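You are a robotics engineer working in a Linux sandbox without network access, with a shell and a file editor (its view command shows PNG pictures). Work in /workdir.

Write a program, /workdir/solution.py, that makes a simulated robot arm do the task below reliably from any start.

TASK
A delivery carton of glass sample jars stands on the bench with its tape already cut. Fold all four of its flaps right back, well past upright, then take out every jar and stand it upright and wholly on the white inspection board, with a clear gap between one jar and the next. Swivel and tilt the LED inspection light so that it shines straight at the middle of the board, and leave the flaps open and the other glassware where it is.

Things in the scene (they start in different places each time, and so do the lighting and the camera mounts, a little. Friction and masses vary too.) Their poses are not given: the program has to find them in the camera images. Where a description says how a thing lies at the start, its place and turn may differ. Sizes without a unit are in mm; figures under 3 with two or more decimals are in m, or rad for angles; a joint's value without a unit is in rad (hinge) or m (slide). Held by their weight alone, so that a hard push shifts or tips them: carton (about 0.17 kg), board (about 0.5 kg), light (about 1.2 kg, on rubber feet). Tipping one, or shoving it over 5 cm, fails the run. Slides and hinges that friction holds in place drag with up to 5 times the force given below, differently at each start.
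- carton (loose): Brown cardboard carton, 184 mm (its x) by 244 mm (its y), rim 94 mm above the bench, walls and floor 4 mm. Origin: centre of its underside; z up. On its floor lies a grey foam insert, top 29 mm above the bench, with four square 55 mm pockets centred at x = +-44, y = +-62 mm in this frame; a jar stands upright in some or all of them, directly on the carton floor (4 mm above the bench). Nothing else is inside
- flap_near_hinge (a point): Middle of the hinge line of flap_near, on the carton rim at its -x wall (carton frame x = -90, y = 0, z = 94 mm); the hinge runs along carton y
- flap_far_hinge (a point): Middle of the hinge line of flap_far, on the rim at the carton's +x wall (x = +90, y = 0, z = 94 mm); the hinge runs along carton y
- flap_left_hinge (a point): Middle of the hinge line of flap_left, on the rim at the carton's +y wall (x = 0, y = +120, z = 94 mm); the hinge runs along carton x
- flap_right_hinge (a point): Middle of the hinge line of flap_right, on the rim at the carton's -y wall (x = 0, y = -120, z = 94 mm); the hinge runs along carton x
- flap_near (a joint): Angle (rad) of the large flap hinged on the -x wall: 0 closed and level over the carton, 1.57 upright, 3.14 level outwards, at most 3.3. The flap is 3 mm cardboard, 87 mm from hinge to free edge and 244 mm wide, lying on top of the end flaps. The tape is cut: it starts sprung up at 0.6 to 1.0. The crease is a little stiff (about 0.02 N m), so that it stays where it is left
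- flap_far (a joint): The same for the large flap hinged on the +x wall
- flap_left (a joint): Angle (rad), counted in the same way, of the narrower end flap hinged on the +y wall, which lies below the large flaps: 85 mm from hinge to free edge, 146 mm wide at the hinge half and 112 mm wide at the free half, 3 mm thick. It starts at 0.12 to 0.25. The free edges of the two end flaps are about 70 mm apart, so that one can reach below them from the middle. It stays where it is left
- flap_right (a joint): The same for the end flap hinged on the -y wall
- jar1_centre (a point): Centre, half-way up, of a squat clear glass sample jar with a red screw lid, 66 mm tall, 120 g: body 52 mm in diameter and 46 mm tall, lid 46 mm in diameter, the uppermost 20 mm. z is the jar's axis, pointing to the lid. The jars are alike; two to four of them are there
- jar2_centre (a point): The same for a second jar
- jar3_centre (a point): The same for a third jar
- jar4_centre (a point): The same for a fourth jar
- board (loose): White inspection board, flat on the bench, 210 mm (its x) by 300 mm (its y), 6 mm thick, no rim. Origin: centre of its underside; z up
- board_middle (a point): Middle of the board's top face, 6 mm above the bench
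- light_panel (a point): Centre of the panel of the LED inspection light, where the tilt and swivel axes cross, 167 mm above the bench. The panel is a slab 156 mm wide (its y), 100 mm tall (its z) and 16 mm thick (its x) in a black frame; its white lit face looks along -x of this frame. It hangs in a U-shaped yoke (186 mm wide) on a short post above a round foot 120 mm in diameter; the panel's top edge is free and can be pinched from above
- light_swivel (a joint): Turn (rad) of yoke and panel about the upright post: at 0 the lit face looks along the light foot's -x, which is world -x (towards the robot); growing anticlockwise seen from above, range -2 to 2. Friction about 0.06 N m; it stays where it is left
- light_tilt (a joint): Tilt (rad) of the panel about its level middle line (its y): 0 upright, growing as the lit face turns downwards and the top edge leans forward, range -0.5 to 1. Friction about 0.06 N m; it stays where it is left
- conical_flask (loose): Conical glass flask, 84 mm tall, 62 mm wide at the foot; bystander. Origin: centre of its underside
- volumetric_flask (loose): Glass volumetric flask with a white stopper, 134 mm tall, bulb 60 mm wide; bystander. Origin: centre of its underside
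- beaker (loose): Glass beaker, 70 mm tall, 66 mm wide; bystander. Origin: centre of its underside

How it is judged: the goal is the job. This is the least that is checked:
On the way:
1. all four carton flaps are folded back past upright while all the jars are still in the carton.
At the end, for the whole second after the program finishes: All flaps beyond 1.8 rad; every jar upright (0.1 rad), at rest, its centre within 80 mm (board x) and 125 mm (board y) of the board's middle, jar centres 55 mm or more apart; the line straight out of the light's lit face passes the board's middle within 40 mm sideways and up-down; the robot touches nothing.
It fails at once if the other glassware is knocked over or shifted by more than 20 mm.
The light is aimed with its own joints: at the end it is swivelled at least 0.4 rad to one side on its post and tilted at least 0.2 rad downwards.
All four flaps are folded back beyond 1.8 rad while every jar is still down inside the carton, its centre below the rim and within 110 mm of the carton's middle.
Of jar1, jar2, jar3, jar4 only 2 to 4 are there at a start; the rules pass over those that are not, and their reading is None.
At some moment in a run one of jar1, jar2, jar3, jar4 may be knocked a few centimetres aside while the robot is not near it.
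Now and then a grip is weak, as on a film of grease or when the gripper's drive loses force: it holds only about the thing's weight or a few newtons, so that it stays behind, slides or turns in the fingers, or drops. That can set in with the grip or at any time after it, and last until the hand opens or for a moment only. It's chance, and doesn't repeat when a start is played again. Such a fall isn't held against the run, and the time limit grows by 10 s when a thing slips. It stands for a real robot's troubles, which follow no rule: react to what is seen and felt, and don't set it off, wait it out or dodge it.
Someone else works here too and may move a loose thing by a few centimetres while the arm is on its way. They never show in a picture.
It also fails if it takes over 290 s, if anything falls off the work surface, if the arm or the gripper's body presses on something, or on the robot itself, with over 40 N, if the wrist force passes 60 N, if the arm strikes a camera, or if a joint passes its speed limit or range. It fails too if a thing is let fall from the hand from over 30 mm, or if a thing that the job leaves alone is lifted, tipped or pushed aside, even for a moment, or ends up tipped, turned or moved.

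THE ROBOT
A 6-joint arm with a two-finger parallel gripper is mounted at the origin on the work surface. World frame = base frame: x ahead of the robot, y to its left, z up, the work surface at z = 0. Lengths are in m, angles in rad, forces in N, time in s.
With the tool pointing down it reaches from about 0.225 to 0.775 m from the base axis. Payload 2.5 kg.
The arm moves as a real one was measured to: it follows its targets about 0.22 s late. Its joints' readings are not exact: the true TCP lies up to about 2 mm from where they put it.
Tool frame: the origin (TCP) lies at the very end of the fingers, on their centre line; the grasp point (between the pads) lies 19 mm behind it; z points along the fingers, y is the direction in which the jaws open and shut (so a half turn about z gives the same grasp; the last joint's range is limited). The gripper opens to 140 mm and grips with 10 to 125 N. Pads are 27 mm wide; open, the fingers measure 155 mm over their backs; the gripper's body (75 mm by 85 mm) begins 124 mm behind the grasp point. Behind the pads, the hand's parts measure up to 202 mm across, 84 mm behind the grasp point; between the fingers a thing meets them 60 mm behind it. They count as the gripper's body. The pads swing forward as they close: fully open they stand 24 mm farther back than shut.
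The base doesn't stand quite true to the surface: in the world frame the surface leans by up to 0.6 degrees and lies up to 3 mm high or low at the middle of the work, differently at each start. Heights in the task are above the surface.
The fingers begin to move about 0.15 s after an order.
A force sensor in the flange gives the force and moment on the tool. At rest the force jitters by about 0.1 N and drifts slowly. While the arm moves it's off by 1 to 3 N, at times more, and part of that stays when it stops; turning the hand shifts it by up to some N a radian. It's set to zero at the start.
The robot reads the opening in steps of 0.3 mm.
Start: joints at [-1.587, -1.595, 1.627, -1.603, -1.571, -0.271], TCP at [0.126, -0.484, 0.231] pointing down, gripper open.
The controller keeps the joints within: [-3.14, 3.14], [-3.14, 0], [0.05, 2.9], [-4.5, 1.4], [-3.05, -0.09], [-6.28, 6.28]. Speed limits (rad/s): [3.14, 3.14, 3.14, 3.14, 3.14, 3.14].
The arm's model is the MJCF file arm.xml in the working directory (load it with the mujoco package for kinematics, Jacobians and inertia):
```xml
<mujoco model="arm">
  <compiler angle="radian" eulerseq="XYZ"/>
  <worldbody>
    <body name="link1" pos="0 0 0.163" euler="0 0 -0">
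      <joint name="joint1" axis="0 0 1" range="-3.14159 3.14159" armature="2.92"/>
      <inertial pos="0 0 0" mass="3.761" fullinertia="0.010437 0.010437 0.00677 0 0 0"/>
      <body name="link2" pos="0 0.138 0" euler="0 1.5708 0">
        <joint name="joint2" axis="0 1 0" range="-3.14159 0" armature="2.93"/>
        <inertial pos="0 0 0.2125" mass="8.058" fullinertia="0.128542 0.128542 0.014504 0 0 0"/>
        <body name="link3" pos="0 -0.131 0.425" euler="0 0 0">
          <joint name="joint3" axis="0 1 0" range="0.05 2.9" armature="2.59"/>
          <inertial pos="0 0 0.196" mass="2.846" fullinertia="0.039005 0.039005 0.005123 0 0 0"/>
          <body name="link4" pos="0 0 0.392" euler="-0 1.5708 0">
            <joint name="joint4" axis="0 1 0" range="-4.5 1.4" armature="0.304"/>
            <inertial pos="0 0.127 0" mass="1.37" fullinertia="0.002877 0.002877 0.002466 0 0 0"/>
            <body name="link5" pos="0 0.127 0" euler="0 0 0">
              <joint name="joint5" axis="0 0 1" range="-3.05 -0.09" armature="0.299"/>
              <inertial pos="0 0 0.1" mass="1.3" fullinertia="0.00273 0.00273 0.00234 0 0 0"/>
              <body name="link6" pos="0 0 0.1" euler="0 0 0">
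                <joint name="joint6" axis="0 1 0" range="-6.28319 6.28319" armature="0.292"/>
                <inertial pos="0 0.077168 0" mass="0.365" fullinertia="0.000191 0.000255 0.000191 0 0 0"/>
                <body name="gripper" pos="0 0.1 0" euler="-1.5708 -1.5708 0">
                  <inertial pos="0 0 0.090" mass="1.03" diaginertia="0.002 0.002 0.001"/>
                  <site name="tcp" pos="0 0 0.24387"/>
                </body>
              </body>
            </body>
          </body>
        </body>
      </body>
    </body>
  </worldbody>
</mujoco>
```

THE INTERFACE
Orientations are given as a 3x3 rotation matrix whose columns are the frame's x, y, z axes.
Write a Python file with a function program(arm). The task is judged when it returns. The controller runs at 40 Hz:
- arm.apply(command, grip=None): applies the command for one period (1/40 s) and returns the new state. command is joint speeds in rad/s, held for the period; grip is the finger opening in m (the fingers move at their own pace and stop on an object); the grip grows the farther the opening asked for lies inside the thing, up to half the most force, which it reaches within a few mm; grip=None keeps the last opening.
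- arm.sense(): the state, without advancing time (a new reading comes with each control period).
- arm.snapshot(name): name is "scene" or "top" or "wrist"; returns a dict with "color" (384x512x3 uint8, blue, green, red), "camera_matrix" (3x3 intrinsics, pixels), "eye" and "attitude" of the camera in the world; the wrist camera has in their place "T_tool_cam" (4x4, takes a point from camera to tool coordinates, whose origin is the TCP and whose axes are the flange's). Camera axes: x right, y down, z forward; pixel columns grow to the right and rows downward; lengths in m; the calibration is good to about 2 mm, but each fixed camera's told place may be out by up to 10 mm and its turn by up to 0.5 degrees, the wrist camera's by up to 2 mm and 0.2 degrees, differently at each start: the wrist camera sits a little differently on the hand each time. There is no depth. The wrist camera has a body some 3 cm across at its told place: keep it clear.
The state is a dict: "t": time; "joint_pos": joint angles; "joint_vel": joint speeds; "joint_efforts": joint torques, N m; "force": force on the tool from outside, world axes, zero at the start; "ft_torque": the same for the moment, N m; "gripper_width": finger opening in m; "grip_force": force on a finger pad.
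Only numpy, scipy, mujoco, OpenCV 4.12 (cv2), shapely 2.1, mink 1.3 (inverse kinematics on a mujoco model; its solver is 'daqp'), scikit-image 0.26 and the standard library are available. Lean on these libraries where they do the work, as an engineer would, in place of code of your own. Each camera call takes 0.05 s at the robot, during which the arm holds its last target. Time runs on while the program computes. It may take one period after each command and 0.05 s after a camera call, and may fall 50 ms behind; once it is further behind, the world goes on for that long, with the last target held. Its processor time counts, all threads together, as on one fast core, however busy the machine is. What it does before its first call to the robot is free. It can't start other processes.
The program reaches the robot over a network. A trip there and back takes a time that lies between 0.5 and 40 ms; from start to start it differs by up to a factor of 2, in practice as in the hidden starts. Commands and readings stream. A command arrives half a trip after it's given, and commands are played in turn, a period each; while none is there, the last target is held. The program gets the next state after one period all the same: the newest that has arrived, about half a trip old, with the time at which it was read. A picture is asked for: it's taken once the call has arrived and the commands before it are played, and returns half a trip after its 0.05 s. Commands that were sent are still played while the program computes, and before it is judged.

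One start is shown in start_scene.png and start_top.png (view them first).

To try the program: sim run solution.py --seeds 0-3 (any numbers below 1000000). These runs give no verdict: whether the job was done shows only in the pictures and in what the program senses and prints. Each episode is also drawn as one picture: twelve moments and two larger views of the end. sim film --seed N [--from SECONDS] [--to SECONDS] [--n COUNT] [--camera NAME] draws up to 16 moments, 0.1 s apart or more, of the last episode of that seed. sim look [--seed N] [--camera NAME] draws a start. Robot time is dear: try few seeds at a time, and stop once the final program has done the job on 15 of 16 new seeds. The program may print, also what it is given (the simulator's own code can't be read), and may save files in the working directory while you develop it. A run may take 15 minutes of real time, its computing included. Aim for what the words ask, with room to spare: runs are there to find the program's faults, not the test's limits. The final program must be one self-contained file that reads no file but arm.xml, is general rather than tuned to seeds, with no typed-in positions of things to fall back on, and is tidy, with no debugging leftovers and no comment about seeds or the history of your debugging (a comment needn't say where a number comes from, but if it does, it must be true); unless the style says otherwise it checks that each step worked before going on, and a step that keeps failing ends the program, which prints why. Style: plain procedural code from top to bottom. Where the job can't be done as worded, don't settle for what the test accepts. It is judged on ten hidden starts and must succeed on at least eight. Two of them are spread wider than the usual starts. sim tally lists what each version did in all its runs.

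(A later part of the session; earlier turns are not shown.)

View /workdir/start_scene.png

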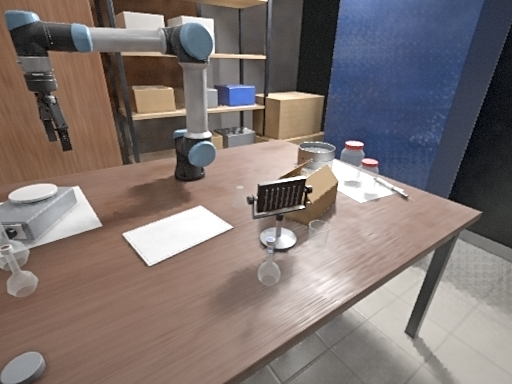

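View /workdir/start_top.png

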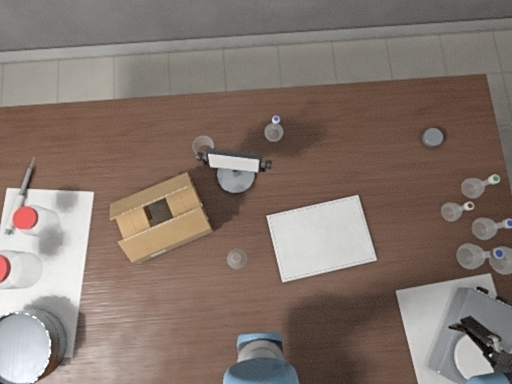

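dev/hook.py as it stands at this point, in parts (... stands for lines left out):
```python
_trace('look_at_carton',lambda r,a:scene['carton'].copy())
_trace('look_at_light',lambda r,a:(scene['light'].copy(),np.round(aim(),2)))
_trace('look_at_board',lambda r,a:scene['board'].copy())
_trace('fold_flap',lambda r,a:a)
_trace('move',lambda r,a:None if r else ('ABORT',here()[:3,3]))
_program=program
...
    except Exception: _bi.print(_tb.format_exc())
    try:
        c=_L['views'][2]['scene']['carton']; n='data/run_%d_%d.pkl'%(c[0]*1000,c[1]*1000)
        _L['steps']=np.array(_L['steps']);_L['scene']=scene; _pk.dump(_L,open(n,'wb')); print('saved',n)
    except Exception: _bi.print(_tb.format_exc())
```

```bash
cd /workdir; python dev/log.py data/run_512_232.pkl 55.0 56.7 2;  python dev/log.py data/run_536_-115.pkl 65.0 66.2 3; python dev/views.py data/run_536_-115.pkl 25 110 look_at_carton,place_jar,look_at_light,look_at_board,turn_light
```

View /workdir/m.png

```text
55.01 [513.8 174.4  36.4] 36.2 [0. 0. 0.] 77.9 0.0
55.06 [513.8 174.4  36.3] 36.2 [-0.1 -0.1 -0.1] 77.9 0.0
55.11 [513.8 174.4  36.2] 36.2 [-0.2 -0.1 -0.2] 77.9 0.0
55.16 [513.9 174.4  36.2] 36.2 [ 0.2  0.1 -0.4] 68.1 0.0
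55.21 [513.9 174.4  36.2] 36.2 [ 0.1 -0.  -0.6] 57.0 0.0
55.26 [513.9 174.4  36.2] 36.2 [ 0.3 -0.1 -0.4] 53.0 0.0
55.31 [514.  174.4  36.3] 36.2 [-0.6 -0.4  4.6] 50.6 17.5
55.36 [514.2 174.5  36.6] 36.2 [-1.4 -0.3  6.9] 48.8 46.9
55.41 [514.3 174.5  36.8] 36.2 [-2.2 -0.1  7.8] 48.0 61.3
55.46 [514.3 174.5  36.8] 36.2 [-2.  -0.   7.9] 48.0 61.3
55.51 [514.3 174.5  36.8] 36.2 [-1.9 -0.3  7.6] 48.0 61.3
55.56 [514.3 174.5  36.8] 36.2 [-2.  -0.2  7.9] 48.0 61.3
55.67 [514.3 174.5  36.8] 36.3 [-2.2 -0.   7.7] 48.0 61.3
55.72 [514.3 174.5  36.8] 37.5 [-1.5 -0.3  7.5] 48.0 61.3
55.77 [514.2 174.5  36.8] 40.7 [-0.3  0.2  4.1] 48.0 61.5
55.82 [514.  174.4  37. ] 45.2 [-0.3  0.1 -2.9] 47.7 62.1
55.87 [513.7 174.4  37.9] 49.7 [ 0.2  0.2 -2.1] 47.7 62.1
55.92 [513.7 174.4  40. ] 54.2 [ 0.4 -0.2 -2.1] 47.7 62.1
55.97 [513.7 174.4  42.8] 58.7 [ 0.7  0.8 -3.1] 47.7 62.1
56.02 [513.8 174.4  46.2] 62.8 [ 1.1  1.2 -3.1] 47.7 62.1
56.07 [513.8 174.4  50. ] 65.4 [ 0.9  0.7 -3. ] 47.7 62.1
56.12 [513.9 174.4  53.9] 66.1 [-0.8  0.  -3.1] 47.7 62.1
56.17 [514.  174.4  57.4] 66.2 [ 0.  -0.4 -2.4] 47.7 62.1
56.22 [514.  174.4  60.2] 66.2 [ 0.1 -0.7 -0.9] 47.7 62.0
56.27 [514.  174.4  62.2] 66.2 [ 0.3 -0.4 -1.7] 50.1 26.3
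56.32 [513.9 174.4  63.6] 66.2 [ 0.6 -0.1 -1.8] 51.1 11.7
56.37 [513.9 174.4  64.5] 66.2 [ 0.2  0.3 -1.7] 51.1 9.7
56.42 [513.8 174.4  65. ] 66.2 [ 0.2  0.1 -2.5] 46.6 66.6
56.47 [513.8 174.4  65.4] 66.2 [ 0.  -0.2 -2.3] 46.6 66.6
56.52 [513.8 174.4  65.6] 66.2 [-0.2 -0.2 -2.4] 46.6 66.6
56.62 [513.8 174.4  65.9] 66.2 [ 0.2 -0.3 -2.7] 46.6 66.6
56.67 [513.8 174.4  66. ] 66.3 [ 0.2 -0.  -2.8] 46.6 66.6

65.03 [389.3 418.6  49.2] 48.1 [0. 0. 0.] 48.0 62.1
65.10 [389.3 418.6  48.9] 47.2 [0.  0.2 0.1] 48.0 62.1
65.17 [389.3 418.6  48.3] 46.3 [-0.3 -0.2  0.1] 48.0 62.1
65.25 [389.3 418.6  47.6] 45.4 [-0.3  0.6 -0.4] 48.0 62.1
65.33 [389.3 418.6  46.8] 44.5 [ 0.1  0.2 -0.2] 48.0 62.1
65.40 [389.3 418.6  45.9] 43.6 [ 0.5  0.3 -0.7] 48.0 62.1
65.47 [389.3 418.6  45.1] 42.7 [ 0.3  0.5 -0.7] 48.0 62.1
65.55 [389.3 418.6  44.2] 41.8 [-0.3  0.6  0.4] 48.0 62.1
65.62 [389.3 418.6  43.3] 40.9 [-0.1  0.1 -0.3] 48.0 62.1
65.70 [389.5 418.7  42.6] 42.7 [-1.6 -0.3  9.5] 48.0 62.9
65.78 [389.8 418.9  42.6] 42.7 [-1.5 -0.8 10.2] 48.0 63.0
65.85 [389.8 418.9  42.7] 42.7 [ 0.3 -0.5  5.2] 48.0 62.5
65.92 [389.7 418.8  42.7] 42.7 [0.1 0.3 3.4] 48.0 62.4
66.00 [389.6 418.7  42.7] 42.7 [-0.1 -0.1  2.5] 48.0 62.3
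66.08 [389.5 418.7  42.8] 42.7 [-0.3  0.1  2.3] 48.0 62.3
66.15 [389.5 418.7  42.8] 42.7 [-0.4 -0.   1.8] 48.0 62.3
```

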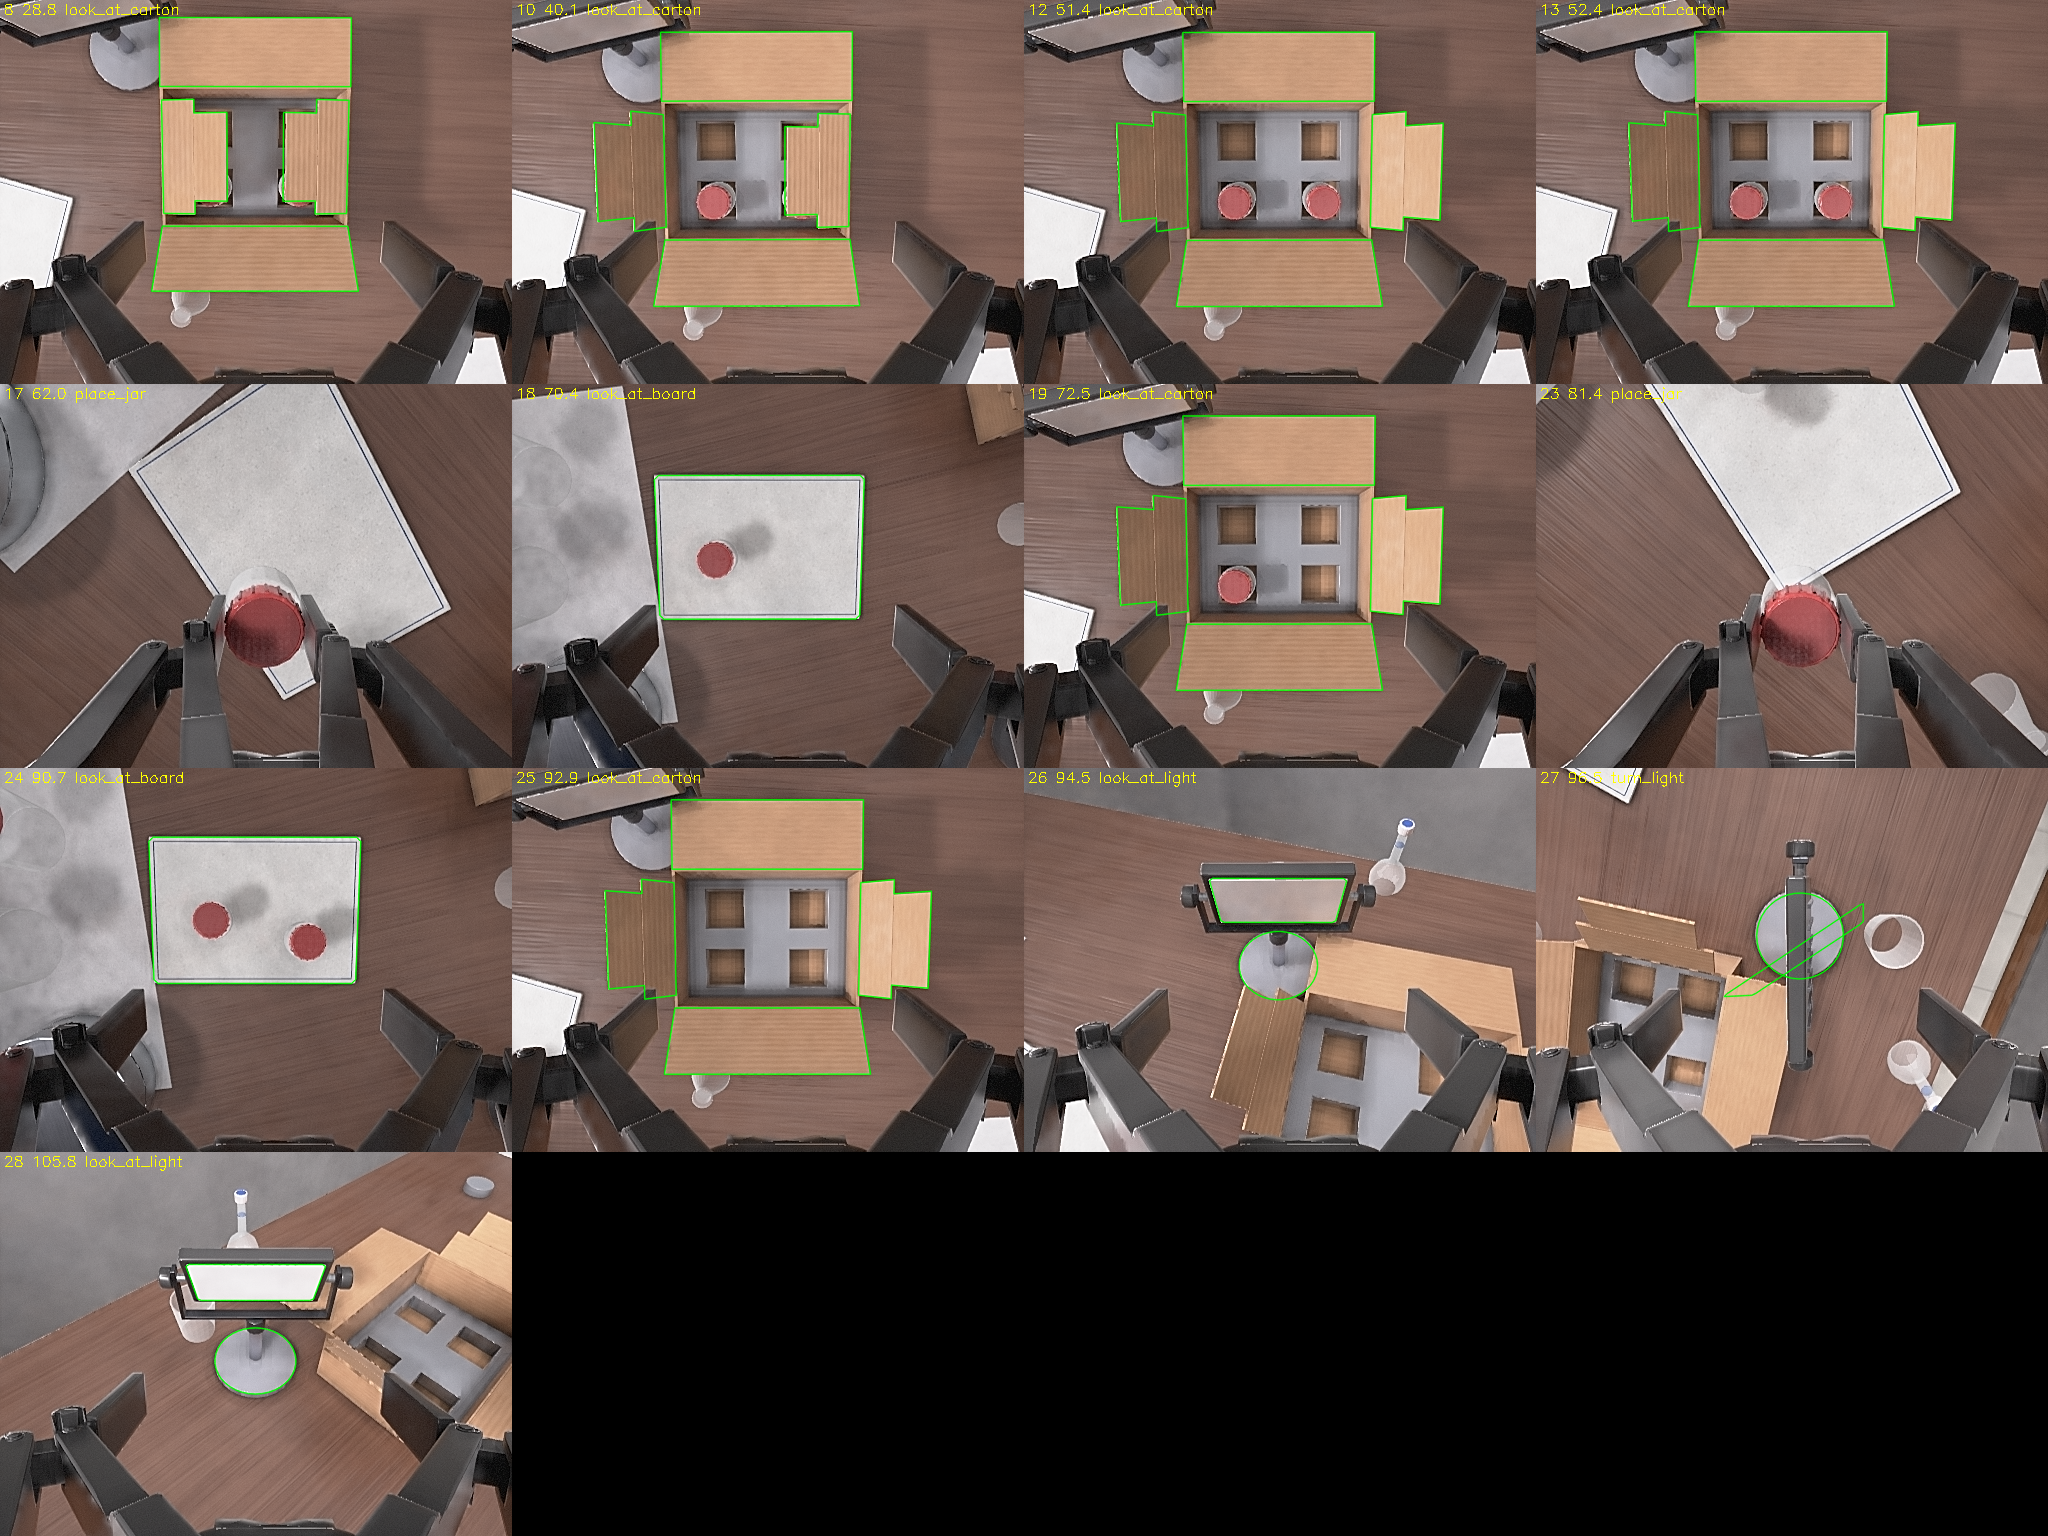

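```bash
cd /workdir; python - <<'EOF'
s=open('solution.py').read()
def rep(a,b,n=1):
    global s
    assert s.count(a)>=1,a
    s=s.replace(a,b)
# ---- constants
rep('''JAR_GRIP_Z = 0.031                # TCP above the jar's underside
JAR_OPENING, JAR_SQUEEZE = 0.078, 0.03
CARRY_Z = 0.215
''','''JAR_GRIP_Z = 0.029                # TCP above the underside of a standing jar
JAR_OPENING, JAR_SQUEEZE = 0.078, 0.03
MOST_LEAN = 0.85                  # of the hand from upright while it takes or leaves a jar
CARRY_Z = 0.14                    # lowest TCP height at which a held jar clears the low glassware
''')
rep('''RIM = 0.094
''','''RIM, FOAM_TOP = 0.094, 0.029
''')
rep('''scene = {}   # latest estimates: carton, board, light, glass, jars''','''scene = {}   # latest estimates of the carton, board, light and glassware''')
rep('''            grid((-0.038, 0.038), (0.02, 0.043), (-0.26, -0.143), 0.04)]''','''            grid((-0.038, 0.038), (0.02, 0.043), (-0.38, -0.143), 0.04)]''')
# ---- survey: remember red things
rep('''    scene["necks"] = [xy for xy in find_peaks(blue - red, 22) if np.linalg.norm(xy) > 0.3]
''','''    scene["necks"] = [xy for xy in find_peaks(blue - red, 22) if np.linalg.norm(xy) > 0.3]
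    scene["red_clutter"] = shapely.union_all(
        [blob.buffer(5) for blob in red_blobs(view, 10) if not blob.intersects(known)])
''')
rep('''# ---------------------------------------------------------------- first survey''','''def red_blobs(view, least_area=60):
    """Convex outlines of the patches that are as red as a jar's lid."""
    hue, saturation, value = hue_saturation_value(view["image"])
    red = (hue > -25) & (hue < 6) & (saturation > 0.35) & (value > 0.15)
    red = cv2.morphologyEx(red.astype(np.uint8), cv2.MORPH_OPEN, np.ones((3, 3), np.uint8))
    contours, _ = cv2.findContours(red, cv2.RETR_EXTERNAL, cv2.CHAIN_APPROX_SIMPLE)
    return [shapely.multipoints(c[:, 0]).convex_hull.buffer(0.5, quad_segs=1) for c in contours
            if cv2.contourArea(c) > least_area]


# ---------------------------------------------------------------- first survey''')
# ---- carton
a=s.index('def look_at_carton');b=s.index('# ---------------------------------------------------------------- the light')
s=s[:a]+'''def showing_flaps(carton):
    """Indices of the flap angles that the silhouette shows: an end flap's only once it is up."""
    return [4 + k for k in range(4) if k < 2 or carton[4 + k] > 1.4]


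def look_at_carton(touched=(), measure_height=False):
    """Measure the carton from above.  Touched flaps may stand at any angle."""
    for _ in range(3):
        old = scene["carton"]
        view = look(to_world(frame_of(old), [0.035, 0, 0.1]), 0.46, old[3], (0.15, 0.3, -0.05))
        misfit = carton_misfit(view)
        carton, _ = fit_carton(misfit, old, [0, 1, 3])
        for k in touched:
            angles = np.arange(END_FLAP_SHUT, 3.3, 0.1)
            costs = [misfit(np.r_[carton[:4 + k], a, carton[5 + k:]]) + 1e-3 * a for a in angles]
            carton[4 + k] = angles[np.argmin(costs)]
        free = [0, 1, 3] + showing_flaps(carton) + [2] * measure_height
        scene["carton"], error = fit_carton(misfit, carton, free)
        if error < 0.15 and np.linalg.norm(scene["carton"][:2] - old[:2]) < 0.02:
            return view
        touched = range(4) if error >= 0.15 else touched
    raise RuntimeError("the carton does not look as it should in the wrist camera")


def carton_still_there(overhead):
    """Check the carton from close by and, if it has not moved, refine it from both pictures."""
    old = scene["carton"]
    near, far = carton_misfit(picture()), carton_misfit(overhead)
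    new, error = fit_carton(near, old, [0, 1, 3] + [k for k in (4, 5) if old[k] > 1.4])
    if np.linalg.norm(new[:2] - old[:2]) > 0.011 and error < 0.5 * near(old):
        return False
    scene["carton"], _ = fit_carton(lambda carton: near(carton) + far(carton), old,
                                    [2, 0, 1, 3] + showing_flaps(old))
    return True


'''+s[b:]
# ---- flaps
rep('''def fold_pose(carton, k, angle, depth, clear=0.0):
    """Pose of the shut fingers that bear on the flap's inner side, depth past its free edge.

    A large flap is met upright, edge-on through the slit; an end flap is met leaning, from below.
    """
    length = FLAPS[k][2]
''','''def fold_pose(carton, k, angle, clear=0.0):
    """Pose of the shut fingers as they bear on the flap's inner side, near its free edge.

    A large flap is met upright, edge-on through the slit; an end flap is met leaning, from below.
    The fingers first draw back, so that their friction lifts the flap, and then slide towards the
    hinge, so that it holds the light carton down.
    """
    length = FLAPS[k][2]
    depth = np.interp(angle, [0.4 if k < 2 else 0.1, 1.15, 2.5], [0.022, 0.012, 0.026])
''')
rep("fold_pose(carton, k, a, 0.014) for a in angles[::-3]","fold_pose(carton, k, a) for a in angles[::-3]")
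a=s.index('def fold_flap');b=s.index('# ---------------------------------------------------------------- the jars')
s=s[:a]+'''def flap_entry(k):
    """The angle at which the fingers meet the flap, and their pose just short of it."""
    carton = scene["carton"]
    start = carton[4 + k] if 4 + k in showing_flaps(carton) else END_FLAP_SHUT
    slit = 0.18 - 0.087 * (np.cos(carton[4]) + np.cos(carton[5]))
    clear = min(0.015, (slit - 0.015) / 2) if k < 2 else 0.009
    return start, fold_pose(carton, k, start, clear)


def fold_flap(k, end, overhead):
    travel(backed_off(flap_entry(k)[1], 0.06), SHUT)
    if not carton_still_there(overhead):
        print("the carton has moved")
        return
    start, entry = flap_entry(k)
    if move([(backed_off(entry, 0.055), SLOW), (entry, 0.07)], limit=7.0):
        move([(fold_pose(scene["carton"], k, a), 0.08) for a in sweep(start, end)], limit=10.0)
        scene["carton"][4 + k] = end
    move([(backed_off(here(), 0.05), 0.2)], limit=30.0)


def open_carton():
    """Fold the large flaps back and then the end flaps, checking each from above."""
    tries, parkings = [0] * 4, 0
    view = look_at_carton(measure_height=True)
    while True:
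        park, ends = plan_flaps()
        angles = scene["carton"][4:]
        todo = [k for k in range(4) if angles[k] < max(ends[k] - 0.3, LEAST_FOLD) and tries[k] < 4]
        if not todo or (todo[0] >= 2 and min(angles[:2]) < LEAST_FOLD):
            break
        if abs(park - scene["light"][3]) > 0.1 and parkings < 3:
            print("turning the light's head out of the flaps' way")
            parkings += 1
            look_at_light()
            turn_light(park, scene["light"][4])
            look_at_light()
            view = look_at_carton()
        else:
            k = todo[0]
            tries[k] += 1
            fold_flap(k, ends[k], view)
            view = look_at_carton(touched=[k])
    check_flaps()
    print("flaps folded back to", angles.round(2))
    return view


def check_flaps():
    angles = scene["carton"][4:]
    if min(angles) < LEAST_FOLD:
        raise RuntimeError(f"the {FLAP_NAMES[np.argmin(angles)]} flap does not stay folded back")


'''+s[b:]
rep('''POCKETS = np''','''LEAST_FOLD = 1.95
POCKETS = np''')
# ---- light
rep('''    return np.arctan2(y, x), np.arctan2(z, np.hypot(x, y))


def aim_error():
    middle = to_local(panel_frame(scene["light"]), scene["board"][:3] + [0, 0, BOARD_TOP])
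    return np.hypot(middle[1], middle[2]) if middle[0] < 0 else np.inf
''','''    swivel = np.arctan2(y, x)
    return np.copysign(max(abs(swivel), LEAST_SWIVEL), swivel), np.arctan2(z, np.hypot(x, y))


def miss(light):
    """Distance by which the line out of the lit face passes the middle of the board."""
    middle = to_local(panel_frame(light), scene["board"][:3] + [0, 0, BOARD_TOP])
    return np.hypot(middle[1], middle[2]) if middle[0] < 0 else np.inf


def light_is_aimed():
    light = scene["light"]
    return (miss(light) < miss(np.r_[light[:3], aim()]) + AIM_TOLERANCE
            and abs(light[3]) > LEAST_SWIVEL - 0.03)
''')
rep('''AIM_TOLERANCE = 0.018''','''AIM_TOLERANCE = 0.016
LEAST_SWIVEL = 0.45''')
rep('''        if aim_error() < AIM_TOLERANCE:
            print(f"light aimed within {1000 * aim_error():.0f} mm of the board's middle")
            return''','''        if light_is_aimed():
            return''')
rep('''def look_at_light():
    """Measure the light from in front, where its lit face and its foot both show."""''','''def look_at_light(measure_height=False):
    """Measure the light from in front, where its lit face and its foot both show."""''')
rep('''        light, found = fit_edges(view, light_edges, old * [1, 1, 0, 1, 1],
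                                 [0.06, 0.06, 0.01, 0.8, 0.5])
        if found > 0.4:''','''        light, found = fit_edges(view, light_edges, old,
                                 [0.06, 0.06, 0.01 * measure_height, 0.8, 0.5])
        if found > 0.4:''')
# ---- jars
a=s.index('# ---------------------------------------------------------------- the jars')
s=s[:a]+'''# ---------------------------------------------------------------- finding the jars
# A jar's frame has its origin under the jar and z towards the lid.

LID_Z = JAR_HEIGHT - LID_HEIGHT / 2
LID = np.r_[circle(LID_RADIUS, JAR_HEIGHT - LID_HEIGHT), circle(LID_RADIUS, JAR_HEIGHT)]
BODY = np.r_[circle(JAR_RADIUS, 0.0), circle(JAR_RADIUS, JAR_HEIGHT - LID_HEIGHT)]


def in_carton(point):
    return (abs(to_local(frame_of(scene["carton"]), point)[:2]) < [0.092, 0.122]).all()


def on_board(point, inset=0.0):
    return (abs(to_local(frame_of(scene["board"]), point)[:2]) + inset < [0.105, 0.15]).all()


def floor_under(point, inside=0.004):
    """Height of what lies under the point; inside is the level that counts within the carton."""
    if in_carton(point):
        return scene["carton"][2] + inside
    if on_board(point):
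        return scene["board"][2] + BOARD_TOP
    return min(scene["carton"], scene["board"], scene["light"],
               key=lambda thing: np.linalg.norm(thing[:2] - point[:2]))[2]


def red_part(view, jar):
    """Where the jar looks red: its lid, less what the glass body covers."""
    lid = silhouette(view, to_world(jar, LID))
    if to_local(jar, view["camera"][:3, 3])[2] < JAR_HEIGHT - LID_HEIGHT:
        return (lid - silhouette(view, to_world(jar, BODY))).convex_hull
    return lid


def overlap(a, b):
    shared = (a & b).area
    return shared / (a.area + b.area - shared)


def middle_of(blob):
    return blob.centroid.coords[0]


def standing_jars(view):
    """Jars that stand upright on the bench, on the board or in a pocket."""
    jars = []
    pockets = to_world(frame_of(scene["carton"]), POCKETS)
    for blob in red_blobs(view):
        floor = floor_under(back_project(view, middle_of(blob), LID_Z))
        base = back_project(view, middle_of(blob), floor + LID_Z) - [0, 0, LID_Z]
        seated = np.linalg.norm(pockets - base, axis=1).min() < 0.01 or not in_carton(base)
        if seated and overlap(blob, red_part(view, pose(base))) > 0.78:
            jars.append(pose(base))
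    return jars


def apart(a, b):
    return np.linalg.norm(a[:2, 3] - b[:2, 3])


def stray_lids(known):
    """Rough places of red lids in the top picture that belong to none of the known jars."""
    for bearing in (None, -1.4):
        if bearing is not None:
            travel(pose([0.42 * np.cos(bearing), 0.42 * np.sin(bearing), 0.33], down(bearing)), OPEN)
        view = picture("top")
        taken = shapely.union_all([scene["red_clutter"]] + [red_part(view, jar).buffer(3)
                                                            for jar in known])
        places = [back_project(view, middle_of(blob), 0.04)
                  for blob in sorted(red_blobs(view, 12), key=lambda blob: -blob.area)
                  if blob.area < 450 and not taken.contains(blob.centroid)]
        places = [p for p in places if p[0] > 0 and 0.2 < np.linalg.norm(p[:2]) < 0.95]
        if places:
            return places
    return []


def measure_stray(place, known):
    """Pose of a jar that may lie any way up, from its lid in three wrist pictures, or None."""
    yaw = np.arctan2(place[1], place[0])
    views, blobs = [], []
    for turn, lean in ((0.0, 0.1), (0.9, 0.45), (-0.9, 0.45)):
        view = look(place, 0.42, yaw + turn, (lean, lean + 0.2, lean - 0.3))
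        others = [red_part(view, jar) for jar in known]
        near = [b for b in red_blobs(view) if all(overlap(b, other) < 0.4 for other in others)
                and np.linalg.norm(back_project(view, middle_of(b), place[2]) - place) < 0.07]
        if near:
            views.append(view)
            blobs.append(max(near, key=lambda blob: blob.area))
            place = back_project(view, middle_of(blobs[-1]), place[2])
    if len(views) < 2:
        return None

    def jar_at(p):
        return pose(p[:3] / 100, rot("ZY", p[3], p[4])) @ pose([0, 0, -LID_Z])

    def misfit(p):
        return np.mean([1 - overlap(blob, red_part(view, jar_at(p)))
                        for view, blob in zip(views, blobs)])

    lid = optimize.least_squares(lambda p: np.ravel(
        [project(view, p) - middle_of(blob) for view, blob in zip(views, blobs)]), place).x
    starts = sorted((np.r_[100 * lid, heading, slope] for heading in np.arange(0, 6.2, np.pi / 6)
                     for slope in (0.2, 0.8, np.pi / 2, 2.4, 3.0)), key=misfit)
    best = min((optimize.minimize(misfit, start, method="Powell", options={"xtol": 0.02, "ftol": 0.02})
                for start in starts[:4]), key=lambda result: result.fun)
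    return jar_at(best.x) if best.fun < 0.35 else None


# ---------------------------------------------------------------- handling the jars

def jar_grip(slant, flip=0.0):
    """The hand in the jar's frame, at a slant to its axis and with the jaws across the body."""
    past = 0.01 * abs(np.sin(slant))
    return pose([0, 0, JAR_GRIP_Z], rot("y", -slant) @ down(flip)) @ pose([0, 0, past])


def lean_of(T):
    return np.arccos(np.clip(-T[2, 2], -1, 1))


def room_for_hand(T, solids):
    """Clearance of the opened hand on its way in to T; negative if it would touch the floor."""
    hover = backed_off(T, 0.1)
    points = hand_points([T, backed_off(T, 0.05), hover, pose(hover[:3, 3] + [0, 0, 0.05], T[:3, :3])],
                         JAR_OPENING)
    if points[:, 2].min() < floor_under(T[:3, 3], FOAM_TOP):
        return -1.0
    return gap(points, solids)


def roomiest(choices, others):
    """Of choices (hand pose, cost, tag), the reachable one with enough room and the least cost."""
    solids = obstacles(others)
    ranked = []
    for T, cost, tag in choices:
        if lean_of(T) < MOST_LEAN:
            room = room_for_hand(T, solids)
            twist = abs(wrap(np.arctan2(T[1, 0], T[0, 0]) - np.arctan2(T[1, 3], T[0, 3])))
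            if room > 0.001:
                ranked.append((cost + 0.002 * twist - min(room, MARGIN), T, tag, room))
    for _, T, tag, room in sorted(ranked, key=lambda choice: choice[0]):
        if reachable(T, at_height(backed_off(T, 0.1), SAFE_Z)):
            return T, tag, room
    return None


def choose_grip(jar, others):
    """Hand pose for taking the jar, and that pose in the jar's frame; None if there is no room."""
    slants = [0.0] if jar[2, 2] > 0.98 else np.arange(0, 2.4, np.pi / 12)
    choices = [(jar @ pose([0, 0, 0], rot("z", turn)) @ jar_grip(slant, flip),
                0.002 * slant + 0.008 * (slant > MOST_LEAN), jar_grip(slant, flip))
               for turn in np.arange(0, 6.2, np.pi / 12) for slant in slants
               for flip in ([0.0, np.pi] if slant else [0.0])]
    best = roomiest(choices, others)
    return best and best[:2]


def choose_landing(held, others):
    """Hand pose that puts the held jar on a free part of the board, upright if the grip allows."""
    board = frame_of(scene["board"])
    if lean_of(held) < MOST_LEAN:
        rest = np.eye(4)
    else:
        rest = pose([-JAR_HEIGHT / 2, 0, JAR_RADIUS], rot("y", np.pi / 2))
    spots = []
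    for xy in np.r_[SPOTS, grid((-0.05, 0.05), (-0.095, 0.095), (0, 0), 0.025)[:, :2]]:
        spot = pose(to_world(board, [*xy, BOARD_TOP]))
        spacing = min([apart(spot, jar @ pose([0, 0, JAR_GRIP_Z])) for jar in others], default=1.0)
        # Far places are filled first, so that no jar is carried over another.
        merit = (10 * min(spacing, 0.078) - np.linalg.norm(SPOTS - xy, axis=1).min()
                 + 0.02 * apart(spot, frame_of(scene["carton"])))
        spots.append((merit, spot))
    found = []
    for _, spot in sorted(spots, key=lambda choice: -choice[0])[:8]:
        best = roomiest([(spot @ pose([0, 0, 0], rot("z", turn)) @ rest @ held, 0.0, None)
                         for turn in np.arange(0, 6.2, np.pi / 8)], others)
        if best and best[2] > MARGIN:
            return best[0]
        found += [best] if best else []
    if not found:
        raise RuntimeError("there is no free place on the board within reach")
    return max(found, key=lambda best: best[2])[0]


def jar_gone(state):
    return state["gripper_width"] < 0.036


def grip_failing(state):
    return jar_gone(state) or state["grip_force"] < 30


def set_down(landing):
    """Lower the held jar until it touches, let go and withdraw."""
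    # The jar may have slid down in the fingers; a narrow grip means that it hangs by its lid.
    width = robot["arm"].sense()["gripper_width"]
    near = at_height(landing, min(here()[2, 3], landing[2, 3] + (0.02 if width > 0.045 else 0.04)))
    if move([(near, 0.12)], limit=10.0,
            alarm=lambda state: state["gripper_width"] < width - 0.003) or not jar_gone(wait(DT)):
        below = at_height(landing, landing[2, 3] - 0.025)
        for _ in range(2):
            move([(below, 0.018)], limit=4.0, alarm=jar_gone)
            if here()[2, 3] < landing[2, 3] + 0.022:
                break
    for opening in np.linspace(width, 0.06, 6):
        wait(DT, opening)
    wait(0.35, JAR_OPENING)
    move([(backed_off(here(), 0.1), 0.2)], limit=30.0)


def pick_jar(jar, grip):
    """Grip the jar and lift it clear.  Returns whether it is in the hand."""
    travel(backed_off(grip, 0.1), JAR_OPENING)
    view = picture()
    expected, lid_z = red_part(view, jar), to_world(jar, [0, 0, LID_Z])[2]
    blob = max(red_blobs(view), key=lambda b: overlap(b, expected), default=None)
    if blob is None or overlap(blob, expected) < 0.55:
        print("the jar is not where it was")
        return False
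    grip = pose(grip[:3, 3] + back_project(view, middle_of(blob), lid_z)
                - back_project(view, middle_of(expected), lid_z), grip[:3, :3])
    if not move([(backed_off(grip, 0.085), 0.1), (backed_off(grip, 0.05), 0.1), (grip, 0.055)],
                limit=7.0):
        print("the fingers met something beside the jar")
        move([(backed_off(grip, 0.1), 0.15)], limit=60.0)
        return False
    for opening in np.linspace(0.06, 0.044, 10):
        wait(DT, opening)
    if not grip_failing(wait(0.35, JAR_SQUEEZE)) and move(
            [(at_height(grip, grip[2, 3] + 0.03), SLOW), (at_height(grip, CARRY_Z), 0.2)],
            limit=30.0, alarm=grip_failing):
        return True
    state = wait(0.1)
    if not grip_failing(state) and move([(at_height(grip, CARRY_Z), 0.2)], limit=15.0, alarm=jar_gone):
        return True
    print("the grip on the jar is poor: letting go to take it again")
    if jar_gone(wait(DT)):
        move([(at_height(here(), CARRY_Z + 0.02), 0.2)], limit=30.0)
    else:
        set_down(grip)
    return False


def carry(goal, held, others):
    """Take the jar to a pose, low and round the light and the glassware rather than over them."""
    a, b = here()[:2, 3], goal[:2, 3]
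    aside = np.array([b[1] - a[1], a[0] - b[0]]) / (np.linalg.norm(b - a) + 1e-6)
    keep_off = ([(scene["light"][:2], 0.21, 10), (np.zeros(2), 0.3, 10)]
                + [(xy, 0.1, 1) for xy in scene["glass"]])
    routes = []
    for offset in np.linspace(-0.5, 0.5, 21) * np.linalg.norm(b - a):
        route = np.linspace(a, b, 15) + np.outer(np.sin(np.linspace(0, np.pi, 15)), offset * aside)
        cost = sum(weight * (radius - np.linalg.norm(route - xy, axis=1)).clip(0).sum()
                   for xy, radius, weight in keep_off)
        routes.append((cost + 0.3 * abs(offset), route))
    route = min(routes, key=lambda choice: choice[0])[1]
    turns = [forward(q)[:3, :3] for q in np.linspace(robot["q"], posture(goal), len(route))]
    solids = obstacles(others)
    load = np.r_[hand_points([np.eye(4)], 0.052), to_local(held, np.r_[BODY, BODY - [0, 0, 0.015]])]
    poses = []
    for xy, R in zip(route, turns):
        for z in np.arange(CARRY_Z, SAFE_Z + 0.05, 0.015):
            if gap(to_world(pose([*xy, z], R), load), solids) > 0.018:
                break
        poses.append(pose([*xy, z], R))
    heights = ndimage.maximum_filter1d([T[2, 3] for T in poses], 3)
    legs = [(at_height(T, z), 0.32) for T, z in zip(poses, heights)]
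    return move(legs, limit=20.0, alarm=jar_gone)


def place_jar(held, others):
    """Bring the held jar to the board, look whether anything there has moved, and set it down."""
    landing = choose_landing(held, others)
    back = pose(-0.07 * landing[:3, 0] * [1, 1, 0]) @ at_height(landing, CARRY_Z)
    short = back if reachable(back) else at_height(landing, CARRY_Z)
    if not carry(short, held, others):
        return False
    view = picture()
    old = scene["board"]
    board, found = fit_edges(view, board_edges, old, [0.06, 0.06, 0, 0.3])
    if np.linalg.norm(board[:2] - old[:2]) > 0.008 and found > 0.15:
        print("the board has moved")
        scene["board"] = board
        others = [frame_of(board) @ np.linalg.inv(frame_of(old)) @ jar if on_board(jar[:3, 3])
                  else jar for jar in others]
    seen = [jar for jar in standing_jars(view) if on_board(jar[:3, 3], -0.03)]
    others = seen + [jar for jar in others if all(apart(jar, new) > 0.045 for new in seen)]
    if scene["board"] is not old or any(apart(jar, landing) < 0.07 for jar in seen):
        landing = choose_landing(held, others)
    if not carry(at_height(landing, CARRY_Z), held, others):
        return False
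    set_down(landing)
    return True


def transfer(jar, others):
    """Try to move the jar to the board.  Returns False if there is no room to grip it."""
    choice = choose_grip(jar, others)
    if choice is None:
        return False
    grip, held = choice
    if pick_jar(jar, grip) and not place_jar(held, others):
        if not jar_gone(wait(0.2)):
            raise RuntimeError("the held jar met something on its way to the board")
        print("the jar has slipped out of the hand")
    return True


def jars_by_board():
    """Standing jars on or beside the board, and those among them that are badly placed."""
    jars = [jar for jar in standing_jars(look_at_board()) if on_board(jar[:3, 3], -0.04)
            and not in_carton(jar[:3, 3])]
    astray = [jar for jar in jars if not on_board(jar[:3, 3], JAR_RADIUS + 0.009)
              or any(other is not jar and apart(jar, other) < 0.066 for other in jars)]
    return jars, astray


def jars_in_carton(view):
    return [jar for jar in standing_jars(view) if in_carton(jar[:3, 3])]


def move_jars(count, waiting, placed, astray):
    """Work until count jars stand well apart on the board."""
    for _ in range(count + 8):
        known = waiting + placed
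        count = max(count, len(known))
        fallen = []
        if len(known) < count:
            print("a jar is missing: looking for it")
            for place in stray_lids(known)[:count - len(known) + 1]:
                jar = measure_stray(place, known + fallen)
                fallen += [] if jar is None else [jar]
        elif not waiting and not astray:
            return count
        for jar in fallen + astray + waiting:
            if transfer(jar, [other for other in known + fallen if other is not jar]):
                break
        else:
            if fallen or astray or waiting:
                raise RuntimeError("there is no room to grip any of the remaining jars")
        placed, astray = jars_by_board()
        waiting = jars_in_carton(look_at_carton())
    raise RuntimeError("not every jar could be stood on the board")


# ---------------------------------------------------------------- the job

def do_job():
    picture()   # tells where the wrist camera sits
    survey()
    scene["bench_hue"] = bench_hue(look_at_board()["image"])
    look_at_light(measure_height=True)

    waiting = jars_in_carton(open_carton())
    if not waiting:
        raise RuntimeError("no jar shows in the open carton")
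    count = move_jars(len(waiting), waiting, [], [])

    for _ in range(3):
        aim_light()
        look_at_carton()
        check_flaps()
        placed, astray = jars_by_board()
        if astray or len(placed) < count:
            move_jars(count, [], placed, astray)
        elif light_is_aimed():
            print(f"done: {count} jars on the board, light within "
                  f"{1000 * miss(scene['light']):.0f} mm of its middle")
            return
    raise RuntimeError("the jars and the light do not stay as they were left")


def program(arm):
    robot.update(arm=arm, q=np.array(arm.sense()["joint_pos"]))
    try:
        do_job()
    except RuntimeError as reason:
        print("stopped:", reason)
'''
open('solution.py','w').write(s)
h=open('dev/hook.py').read()
h=h.replace("_trace('fold_flap',lambda r,a:a)","_trace('fold_flap',lambda r,a:a[:2])\n_trace('fit_edges',lambda r,a:round(r[1],2))\n_trace('measure_stray',lambda r,a:'none' if r is None else (r[:3,3],r[:3,2]))\n_trace('choose_grip',lambda r,a:'none' if r is None else (r[0][:3,3],round(lean_of(r[0]),2),round(lean_of(r[1]),2)))\n_trace('jars_by_board',lambda r,a:([to_local(frame_of(scene['board']),j[:3,3])[:2] for j in r[0]],len(r[1])))\n_trace('set_down',lambda r,a:a[0][:3,3])")
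h=h.replace("        _L['steps']=np.array(_L['steps']);","        _L['steps']=S=np.array(_L['steps']); w=(S[:,19]>.04)&(S[:,19]<.053)&(S[:,20]<45); c=np.convolve(S[:,20]>55,np.ones(3),'same')>0; d=np.flatnonzero((S[:-1,20]>45)&(S[1:,20]<=45)&(np.convolve(S[:,21]>0,np.ones(12))[:len(S)-1]==0)); print('grip dips at',S[d,0]);")
open('dev/hook.py','w').write(h)
EOF
cat > dev/drop.py <<'EOF'

# development only: let the jar go during chosen carries, to exercise the recovery
_n=[0];_carry=carry;_step2=step;_when=[None]
def carry(*a):
    _n[0]+=1
    if _n[0] in DROPS: _when[0]=[DROPS[_n[0]]*40,0]
    r=_carry(*a);_when[0]=None;return r
def step(q,grip=None):
    w=_when[0]
    if w:
        w[1]+=1
        if w[0]<w[1]<=w[0]+8: grip=0.06
        elif w[1]>w[0]+8: grip=JAR_SQUEEZE
    return _step2(q,grip)
DROPS={1:1.5,4:0.6}
EOF
EXTRA=dev/drop.py dev/go.sh 57,27
```

```text
seed 57: ran (291.02 s, 16.74 s of it while the program computed)
  peaks (forces smoothed over 0.04 s; joint_speed as a share of its limit): {'wrist_N': 22.18, 'joint_speed': 0.63}; upsets: ['jar1 knocked at 51.9 s']
  printed:
       3.1 fit_edges 0.96
       3.1 look_at_board [ 0.548 -0.277 -0.001  0.187]
       4.8 fit_edges 0.82
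       4.8 look_at_light (array([ 0.67 , -0.037,  0.003,  0.106, -0.233]), array([1.1 , 0.55]))
       6.9 look_at_carton [ 0.552  0.18   0.01  -0.412  0.857  0.592  0.12   0.12 ]
       7.3 turning the light's head out of the flaps' way
       9.1 fit_edges 0.83
       9.1 look_at_light (array([ 0.67 , -0.037,  0.003,  0.104, -0.231]), array([1.1 , 0.55]))
      11.2 fit_edges 0.47
      20.9 fit_edges 0.79
      20.9 look_at_light (array([ 0.674, -0.038,  0.003,  1.309, -0.245]), array([1.09, 0.55]))
      23.4 look_at_carton [ 0.552  0.18   0.01  -0.411  0.856  0.591  0.12   0.12 ]
      30.4 fold_flap (0, 2.5)
      33.6 look_at_carton [ 0.552  0.18   0.009 -0.412  2.405  0.606  0.12   0.12 ]
      42.0 fold_flap (1, 3.17)
      45.5 look_at_carton [ 0.552  0.181  0.008 -0.411  2.388  3.04   0.12   0.12 ]
      54.4 fold_flap (2, 2.5)
      57.7 look_at_carton [ 0.553  0.18   0.006 -0.409  2.439  3.059  2.397  0.12 ]
      66.3 fold_flap (3, 2.5)
      69.8 look_at_carton [ 0.553  0.18   0.007 -0.411  2.41   3.053  2.437  2.399]
      69.8 flaps folded back to [2.41 3.05 2.44 2.4 ]
      69.9 choose_grip (array([0.484, 0.139, 0.04 ]), np.float64(0.0), np.float64(0.0))
      78.1 move ('ABORT', array([ 0.465, -0.236,  0.141]))
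      78.3 the jar has slipped out of the hand
      81.1 fit_edges 0.96
      81.1 look_at_board [ 0.547 -0.277 -0.002  0.186]
      81.1 jars_by_board ([], 0)
      83.5 look_at_carton [ 0.552  0.18   0.007 -0.411  2.411  3.07   2.447  2.395]
      83.5 a jar is missing: looking for it
      92.7 measure_stray (array([ 0.3  , -0.275,  0.026]), array([-0.685,  0.729, -0.021]))
      92.8 choose_grip (array([ 0.281, -0.257,  0.017]), np.float64(0.38), np.float64(1.31))
      98.6 the grip on the jar is poor: letting go to take it again
     100.3 move ('ABORT', array([ 0.281, -0.257,  0.008]))
     102.0 set_down [ 0.28  -0.256  0.017]
     104.9 fit_edges 0.96
     104.9 look_at_board [ 0.547 -0.277 -0.001  0.189]
     104.9 jars_by_board ([], 0)
     107.0 look_at_carton [ 0.553  0.18   0.007 -0.411  2.412  3.07   2.447  2.394]
     107.0 a jar is missing: looking for it
     116.3 measure_stray (array([ 0.302, -0.272,  0.021]), array([-0.679,  0.733,  0.04 ]))
     116.4 choose_grip (array([ 0.282, -0.254,  0.013]), np.float64(0.34), np.float64(1.31))
     125.3 fit_edges 0.76
     129.6 move ('ABORT', array([ 0.524, -0.356,  0.022]))
     131.3 set_down [ 0.524 -0.356  0.022]
     134.1 fit_edges 0.96
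     134.1 look_at_board [ 0.547 -0.277 -0.001  0.187]
     134.1 jars_by_board ([], 0)
     136.4 look_at_carton [ 0.553  0.18   0.007 -0.411  2.412  3.071  2.446  2.394]
     136.4 a jar is missing: looking for it
     145.1 measure_stray (array([ 0.463, -0.295,  0.034]), array([ 0.722, -0.69 , -0.052]))
     145.2 choose_grip (array([ 0.484, -0.311,  0.024]), np.float64(0.41), np.float64(1.31))
     148.3 the jar is not where it was
     151.1 fit_edges 0.96
     151.1 look_at_board [ 0.547 -0.277 -0.001  0.19 ]
     151.1 jars_by_board ([], 0)
     153.2 look_at_carton [ 0.552  0.18   0.007 -0.411  2.413  3.073  2.442  2.393]
     153.2 a jar is missing: looking for it
     161.8 measure_stray (array([ 0.463, -0.295,  0.034]), array([ 0.733, -0.679, -0.044]))
     161.8 choose_grip (array([ 0.483, -0.311,  0.024]), np.float64(0.4), np.float64(1.31))
     164.9 the jar is not where it was
     167.9 fit_edges 0.96
     167.9 look_at_board [ 0.547 -0.277 -0.001  0.188]
     167.9 jars_by_board ([], 0)
     170.4 look_at_carton [ 0.553  0.18   0.007 -0.411  2.413  3.071  2.448  2.394]
     170.4 a jar is missing: looking for it
     179.1 measure_stray (array([ 0.463, -0.295,  0.036]), array([ 0.734, -0.675, -0.079]))
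     179.2 choose_grip (array([ 0.483, -0.311,  0.025]), np.float64(0.43), np.float64(1.31))
     182.3 the jar is not where it was
     185.1 fit_edges 0.96
     185.1 look_at_board [ 0.548 -0.277 -0.001  0.19 ]
     185.1 jars_by_board ([], 0)
     187.2 look_at_carton [ 0.553  0.18   0.007 -0.412  2.412  3.071  2.445  2.393]
     187.2 a jar is missing: looking for it
     195.9 measure_stray (array([ 0.463, -0.295,  0.034]), array([ 0.728, -0.683, -0.059]))
     196.0 choose_grip (array([ 0.484, -0.311,  0.024]), np.float64(0.41), np.float64(1.31))
     199.1 the jar is not where it was
     202.0 fit_edges 0.96
     202.0 look_at_board [ 0.547 -0.277 -0.001  0.188]
     202.0 jars_by_board ([], 0)
     204.2 look_at_carton [ 0.552  0.18   0.007 -0.412  2.412  3.071  2.445  2.394]
     204.2 a jar is missing: looking for it
     213.2 measure_stray (array([ 0.463, -0.295,  0.035]), array([ 0.729, -0.68 , -0.075]))
     213.3 choose_grip (array([ 0.483, -0.311,  0.024]), np.float64(0.43), np.float64(1.31))
     216.4 the jar is not where it was
     219.2 fit_edges 0.95
     219.2 look_at_board [ 0.547 -0.277 -0.001  0.188]
     219.2 jars_by_board ([], 0)
     221.5 look_at_carton [ 0.553  0.18   0.007 -0.41   2.409  3.078  2.447  2.393]
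     221.5 a jar is missing: looking for it
     230.2 measure_stray (array([ 0.463, -0.295,  0.034]), array([ 0.725, -0.687, -0.051]))
     230.3 choose_grip (array([ 0.484, -0.311,  0.023]), np.float64(0.41), np.float64(1.31))
     233.3 the jar is not where it was
     236.2 fit_edges 0.96
     236.2 look_at_board [ 0.548 -0.277 -0.001  0.189]
     236.2 jars_by_board ([], 0)
     238.6 look_at_carton [ 0.552  0.18   0.007 -0.411  2.409  3.067  2.443  2.394]
     238.6 a jar is missing: looking for it
     247.3 measure_stray (array([ 0.463, -0.295,  0.034]), array([ 0.726, -0.685, -0.06 ]))
     247.4 choose_grip (array([ 0.484, -0.311,  0.023]), np.float64(0.41), np.float64(1.31))
     250.5 the jar is not where it was
     253.3 fit_edges 0.96
     253.3 look_at_board [ 0.547 -0.277 -0.002  0.188]
     253.3 jars_by_board ([], 0)
     255.6 look_at_carton [ 0.553  0.18   0.007 -0.411  2.406  3.072  2.443  2.394]
     255.6 a jar is missing: looking for it
     264.1 measure_stray (array([ 0.463, -0.295,  0.035]), array([ 0.728, -0.683, -0.065]))
     264.2 choose_grip (array([ 0.483, -0.311,  0.024]), np.float64(0.42), np.float64(1.31))
     267.3 the jar is not where it was
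     270.1 fit_edges 0.96
     270.1 look_at_board [ 0.547 -0.277 -0.002  0.187]
     270.1 jars_by_board ([], 0)
     272.5 look_at_carton [ 0.552  0.18   0.007 -0.411  2.41   3.069  2.45   2.392]
     272.5 a jar is missing: looking for it
     281.4 measure_stray (array([ 0.463, -0.295,  0.035]), array([ 0.731, -0.681, -0.048]))
     281.5 choose_grip (array([ 0.483, -0.311,  0.024]), np.float64(0.4), np.float64(1.31))
     284.6 the jar is not where it was
     287.4 fit_edges 0.96
     287.4 look_at_board [ 0.547 -0.277 -0.001  0.19 ]
     287.4 jars_by_board ([], 0)
     289.6 look_at_carton [ 0.553  0.18   0.007 -0.411  2.41   3.074  2.447  2.393]
     289.6 stopped: not every jar could be stood on the board
     289.6 grip dips at []
     289.7 saved data/run_552_180.pkl
seed 27: ran (161.67 s, 11.77 s of it while the program computed)
  peaks (forces smoothed over 0.04 s; joint_speed as a share of its limit): {'wrist_N': 36.22, 'joint_speed': 0.63}; upsets: ['board was moved 32 mm at 61.8 s']
  printed:
       4.5 fit_edges 0.95
       4.5 look_at_board [ 0.415  0.343  0.    -0.232]
       6.5 fit_edges 0.87
       6.5 look_at_light (array([0.71 , 0.084, 0.003, 0.278, 0.083]), array([-0.72,  0.4 ]))
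       8.3 look_at_carton [ 0.539 -0.11   0.002  0.054  0.777  0.854  0.12   0.12 ]
      15.6 fold_flap (0, 2.5)
      18.9 look_at_carton [ 0.539 -0.11   0.003  0.055  2.426  0.862  0.12   0.12 ]
      27.0 fold_flap (1, 3.17)
      30.3 look_at_carton [ 0.54  -0.11   0.002  0.054  2.415  3.131  0.12   0.12 ]
      39.1 fold_flap (2, 2.5)
      42.6 look_at_carton [ 0.541 -0.102  0.003  0.051  2.454  3.193  2.389  0.12 ]
      51.2 fold_flap (3, 2.5)
      54.9 look_at_carton [ 0.541 -0.103  0.002  0.053  2.46   3.162  2.438  2.473]
      54.9 flaps folded back to [2.46 3.16 2.44 2.47]
      54.9 choose_grip (array([ 0.493, -0.043,  0.035]), np.float64(0.0), np.float64(0.0))
      63.2 move ('ABORT', array([0.355, 0.333, 0.14 ]))
      63.4 the jar has slipped out of the hand
      66.2 fit_edges 0.92
      66.2 look_at_board [ 0.387  0.361  0.    -0.232]
      66.2 jars_by_board ([], 0)
      68.4 look_at_carton [ 0.541 -0.103  0.002  0.055  2.447  3.166  2.436  2.491]
      68.4 a jar is missing: looking for it
      70.6 choose_grip (array([ 0.5  , -0.168,  0.035]), np.float64(0.0), np.float64(0.0))
      75.7 the grip on the jar is poor: letting go to take it again
      76.7 move ('ABORT', array([ 0.498, -0.168,  0.032]))
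      78.4 set_down [ 0.498 -0.167  0.035]
      81.9 fit_edges 0.93
      81.9 look_at_board [ 0.387  0.361 -0.    -0.232]
      81.9 jars_by_board ([], 0)
      84.3 look_at_carton [ 0.541 -0.103  0.002  0.055  2.455  3.165  2.424  2.482]
      84.3 a jar is missing: looking for it
      86.4 choose_grip (array([ 0.5  , -0.17 ,  0.035]), np.float64(0.0), np.float64(0.0))
      96.0 fit_edges 0.65
      99.9 move ('ABORT', array([0.362, 0.437, 0.041]))
     101.6 set_down [0.362 0.437 0.035]
     104.5 fit_edges 0.93
     104.5 look_at_board [ 0.388  0.361  0.    -0.23 ]
     104.5 jars_by_board ([array([-0.043,  0.067])], 0)
     106.9 look_at_carton [ 0.54  -0.104  0.002  0.054  2.454  3.155  2.433  2.487]
     106.9 a jar is missing: looking for it
     112.1 fit_edges 0.93
     112.1 look_at_board [ 0.388  0.361 -0.    -0.232]
     112.1 jars_by_board ([array([-0.043,  0.067])], 0)
     114.3 look_at_carton [ 0.54  -0.104  0.002  0.055  2.445  3.161  2.43   2.484]
     114.3 a jar is missing: looking for it
     119.5 fit_edges 0.94
     119.5 look_at_board [ 0.388  0.361 -0.    -0.232]
     119.5 jars_by_board ([array([-0.043,  0.067])], 0)
     121.9 look_at_carton [ 0.54  -0.104  0.002  0.056  2.444  3.163  2.435  2.499]
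     121.9 a jar is missing: looking for it
     127.1 fit_edges 0.94
     127.1 look_at_board [ 0.388  0.361 -0.    -0.233]
     127.1 jars_by_board ([array([-0.043,  0.067])], 0)
     129.5 look_at_carton [ 0.54  -0.104  0.002  0.055  2.444  3.177  2.415  2.49 ]
     129.5 a jar is missing: looking for it
     134.7 fit_edges 0.93
     134.7 look_at_board [ 0.388  0.36  -0.    -0.234]
     134.7 jars_by_board ([array([-0.043,  0.067])], 0)
     137.1 look_at_carton [ 0.54  -0.104  0.002  0.054  2.461  3.162  2.414  2.491]
     137.1 a jar is missing: looking for it
     142.4 fit_edges 0.93
     142.4 look_at_board [ 0.388  0.361 -0.    -0.234]
     142.4 jars_by_board ([array([-0.044,  0.067])], 0)
     144.7 look_at_carton [ 0.54  -0.104  0.002  0.055  2.459  3.164  2.413  2.497]
     144.7 a jar is missing: looking for it
     150.0 fit_edges 0.93
     150.0 look_at_board [ 0.388  0.361 -0.    -0.234]
     150.0 jars_by_board ([array([-0.044,  0.067])], 0)
     152.6 look_at_carton [ 0.54  -0.104  0.002  0.055  2.435  3.167  2.435  2.473]
     152.6 a jar is missing: looking for it
     157.8 fit_edges 0.93
     157.8 look_at_board [ 0.388  0.361 -0.    -0.235]
     157.8 jars_by_board ([array([-0.044,  0.067])], 0)
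     160.3 look_at_carton [ 0.54  -0.104  0.002  0.055  2.43   3.169  2.429  2.476]
     160.3 stopped: not every jar could be stood on the board
     160.3 grip dips at []
     160.4 saved data/run_536_-115.pkl
seed 27 drawn, picture: /workdir/pics/film_13_27.png
seed 57 drawn, picture: /workdir/pics/film_13_57.png
2 run
```

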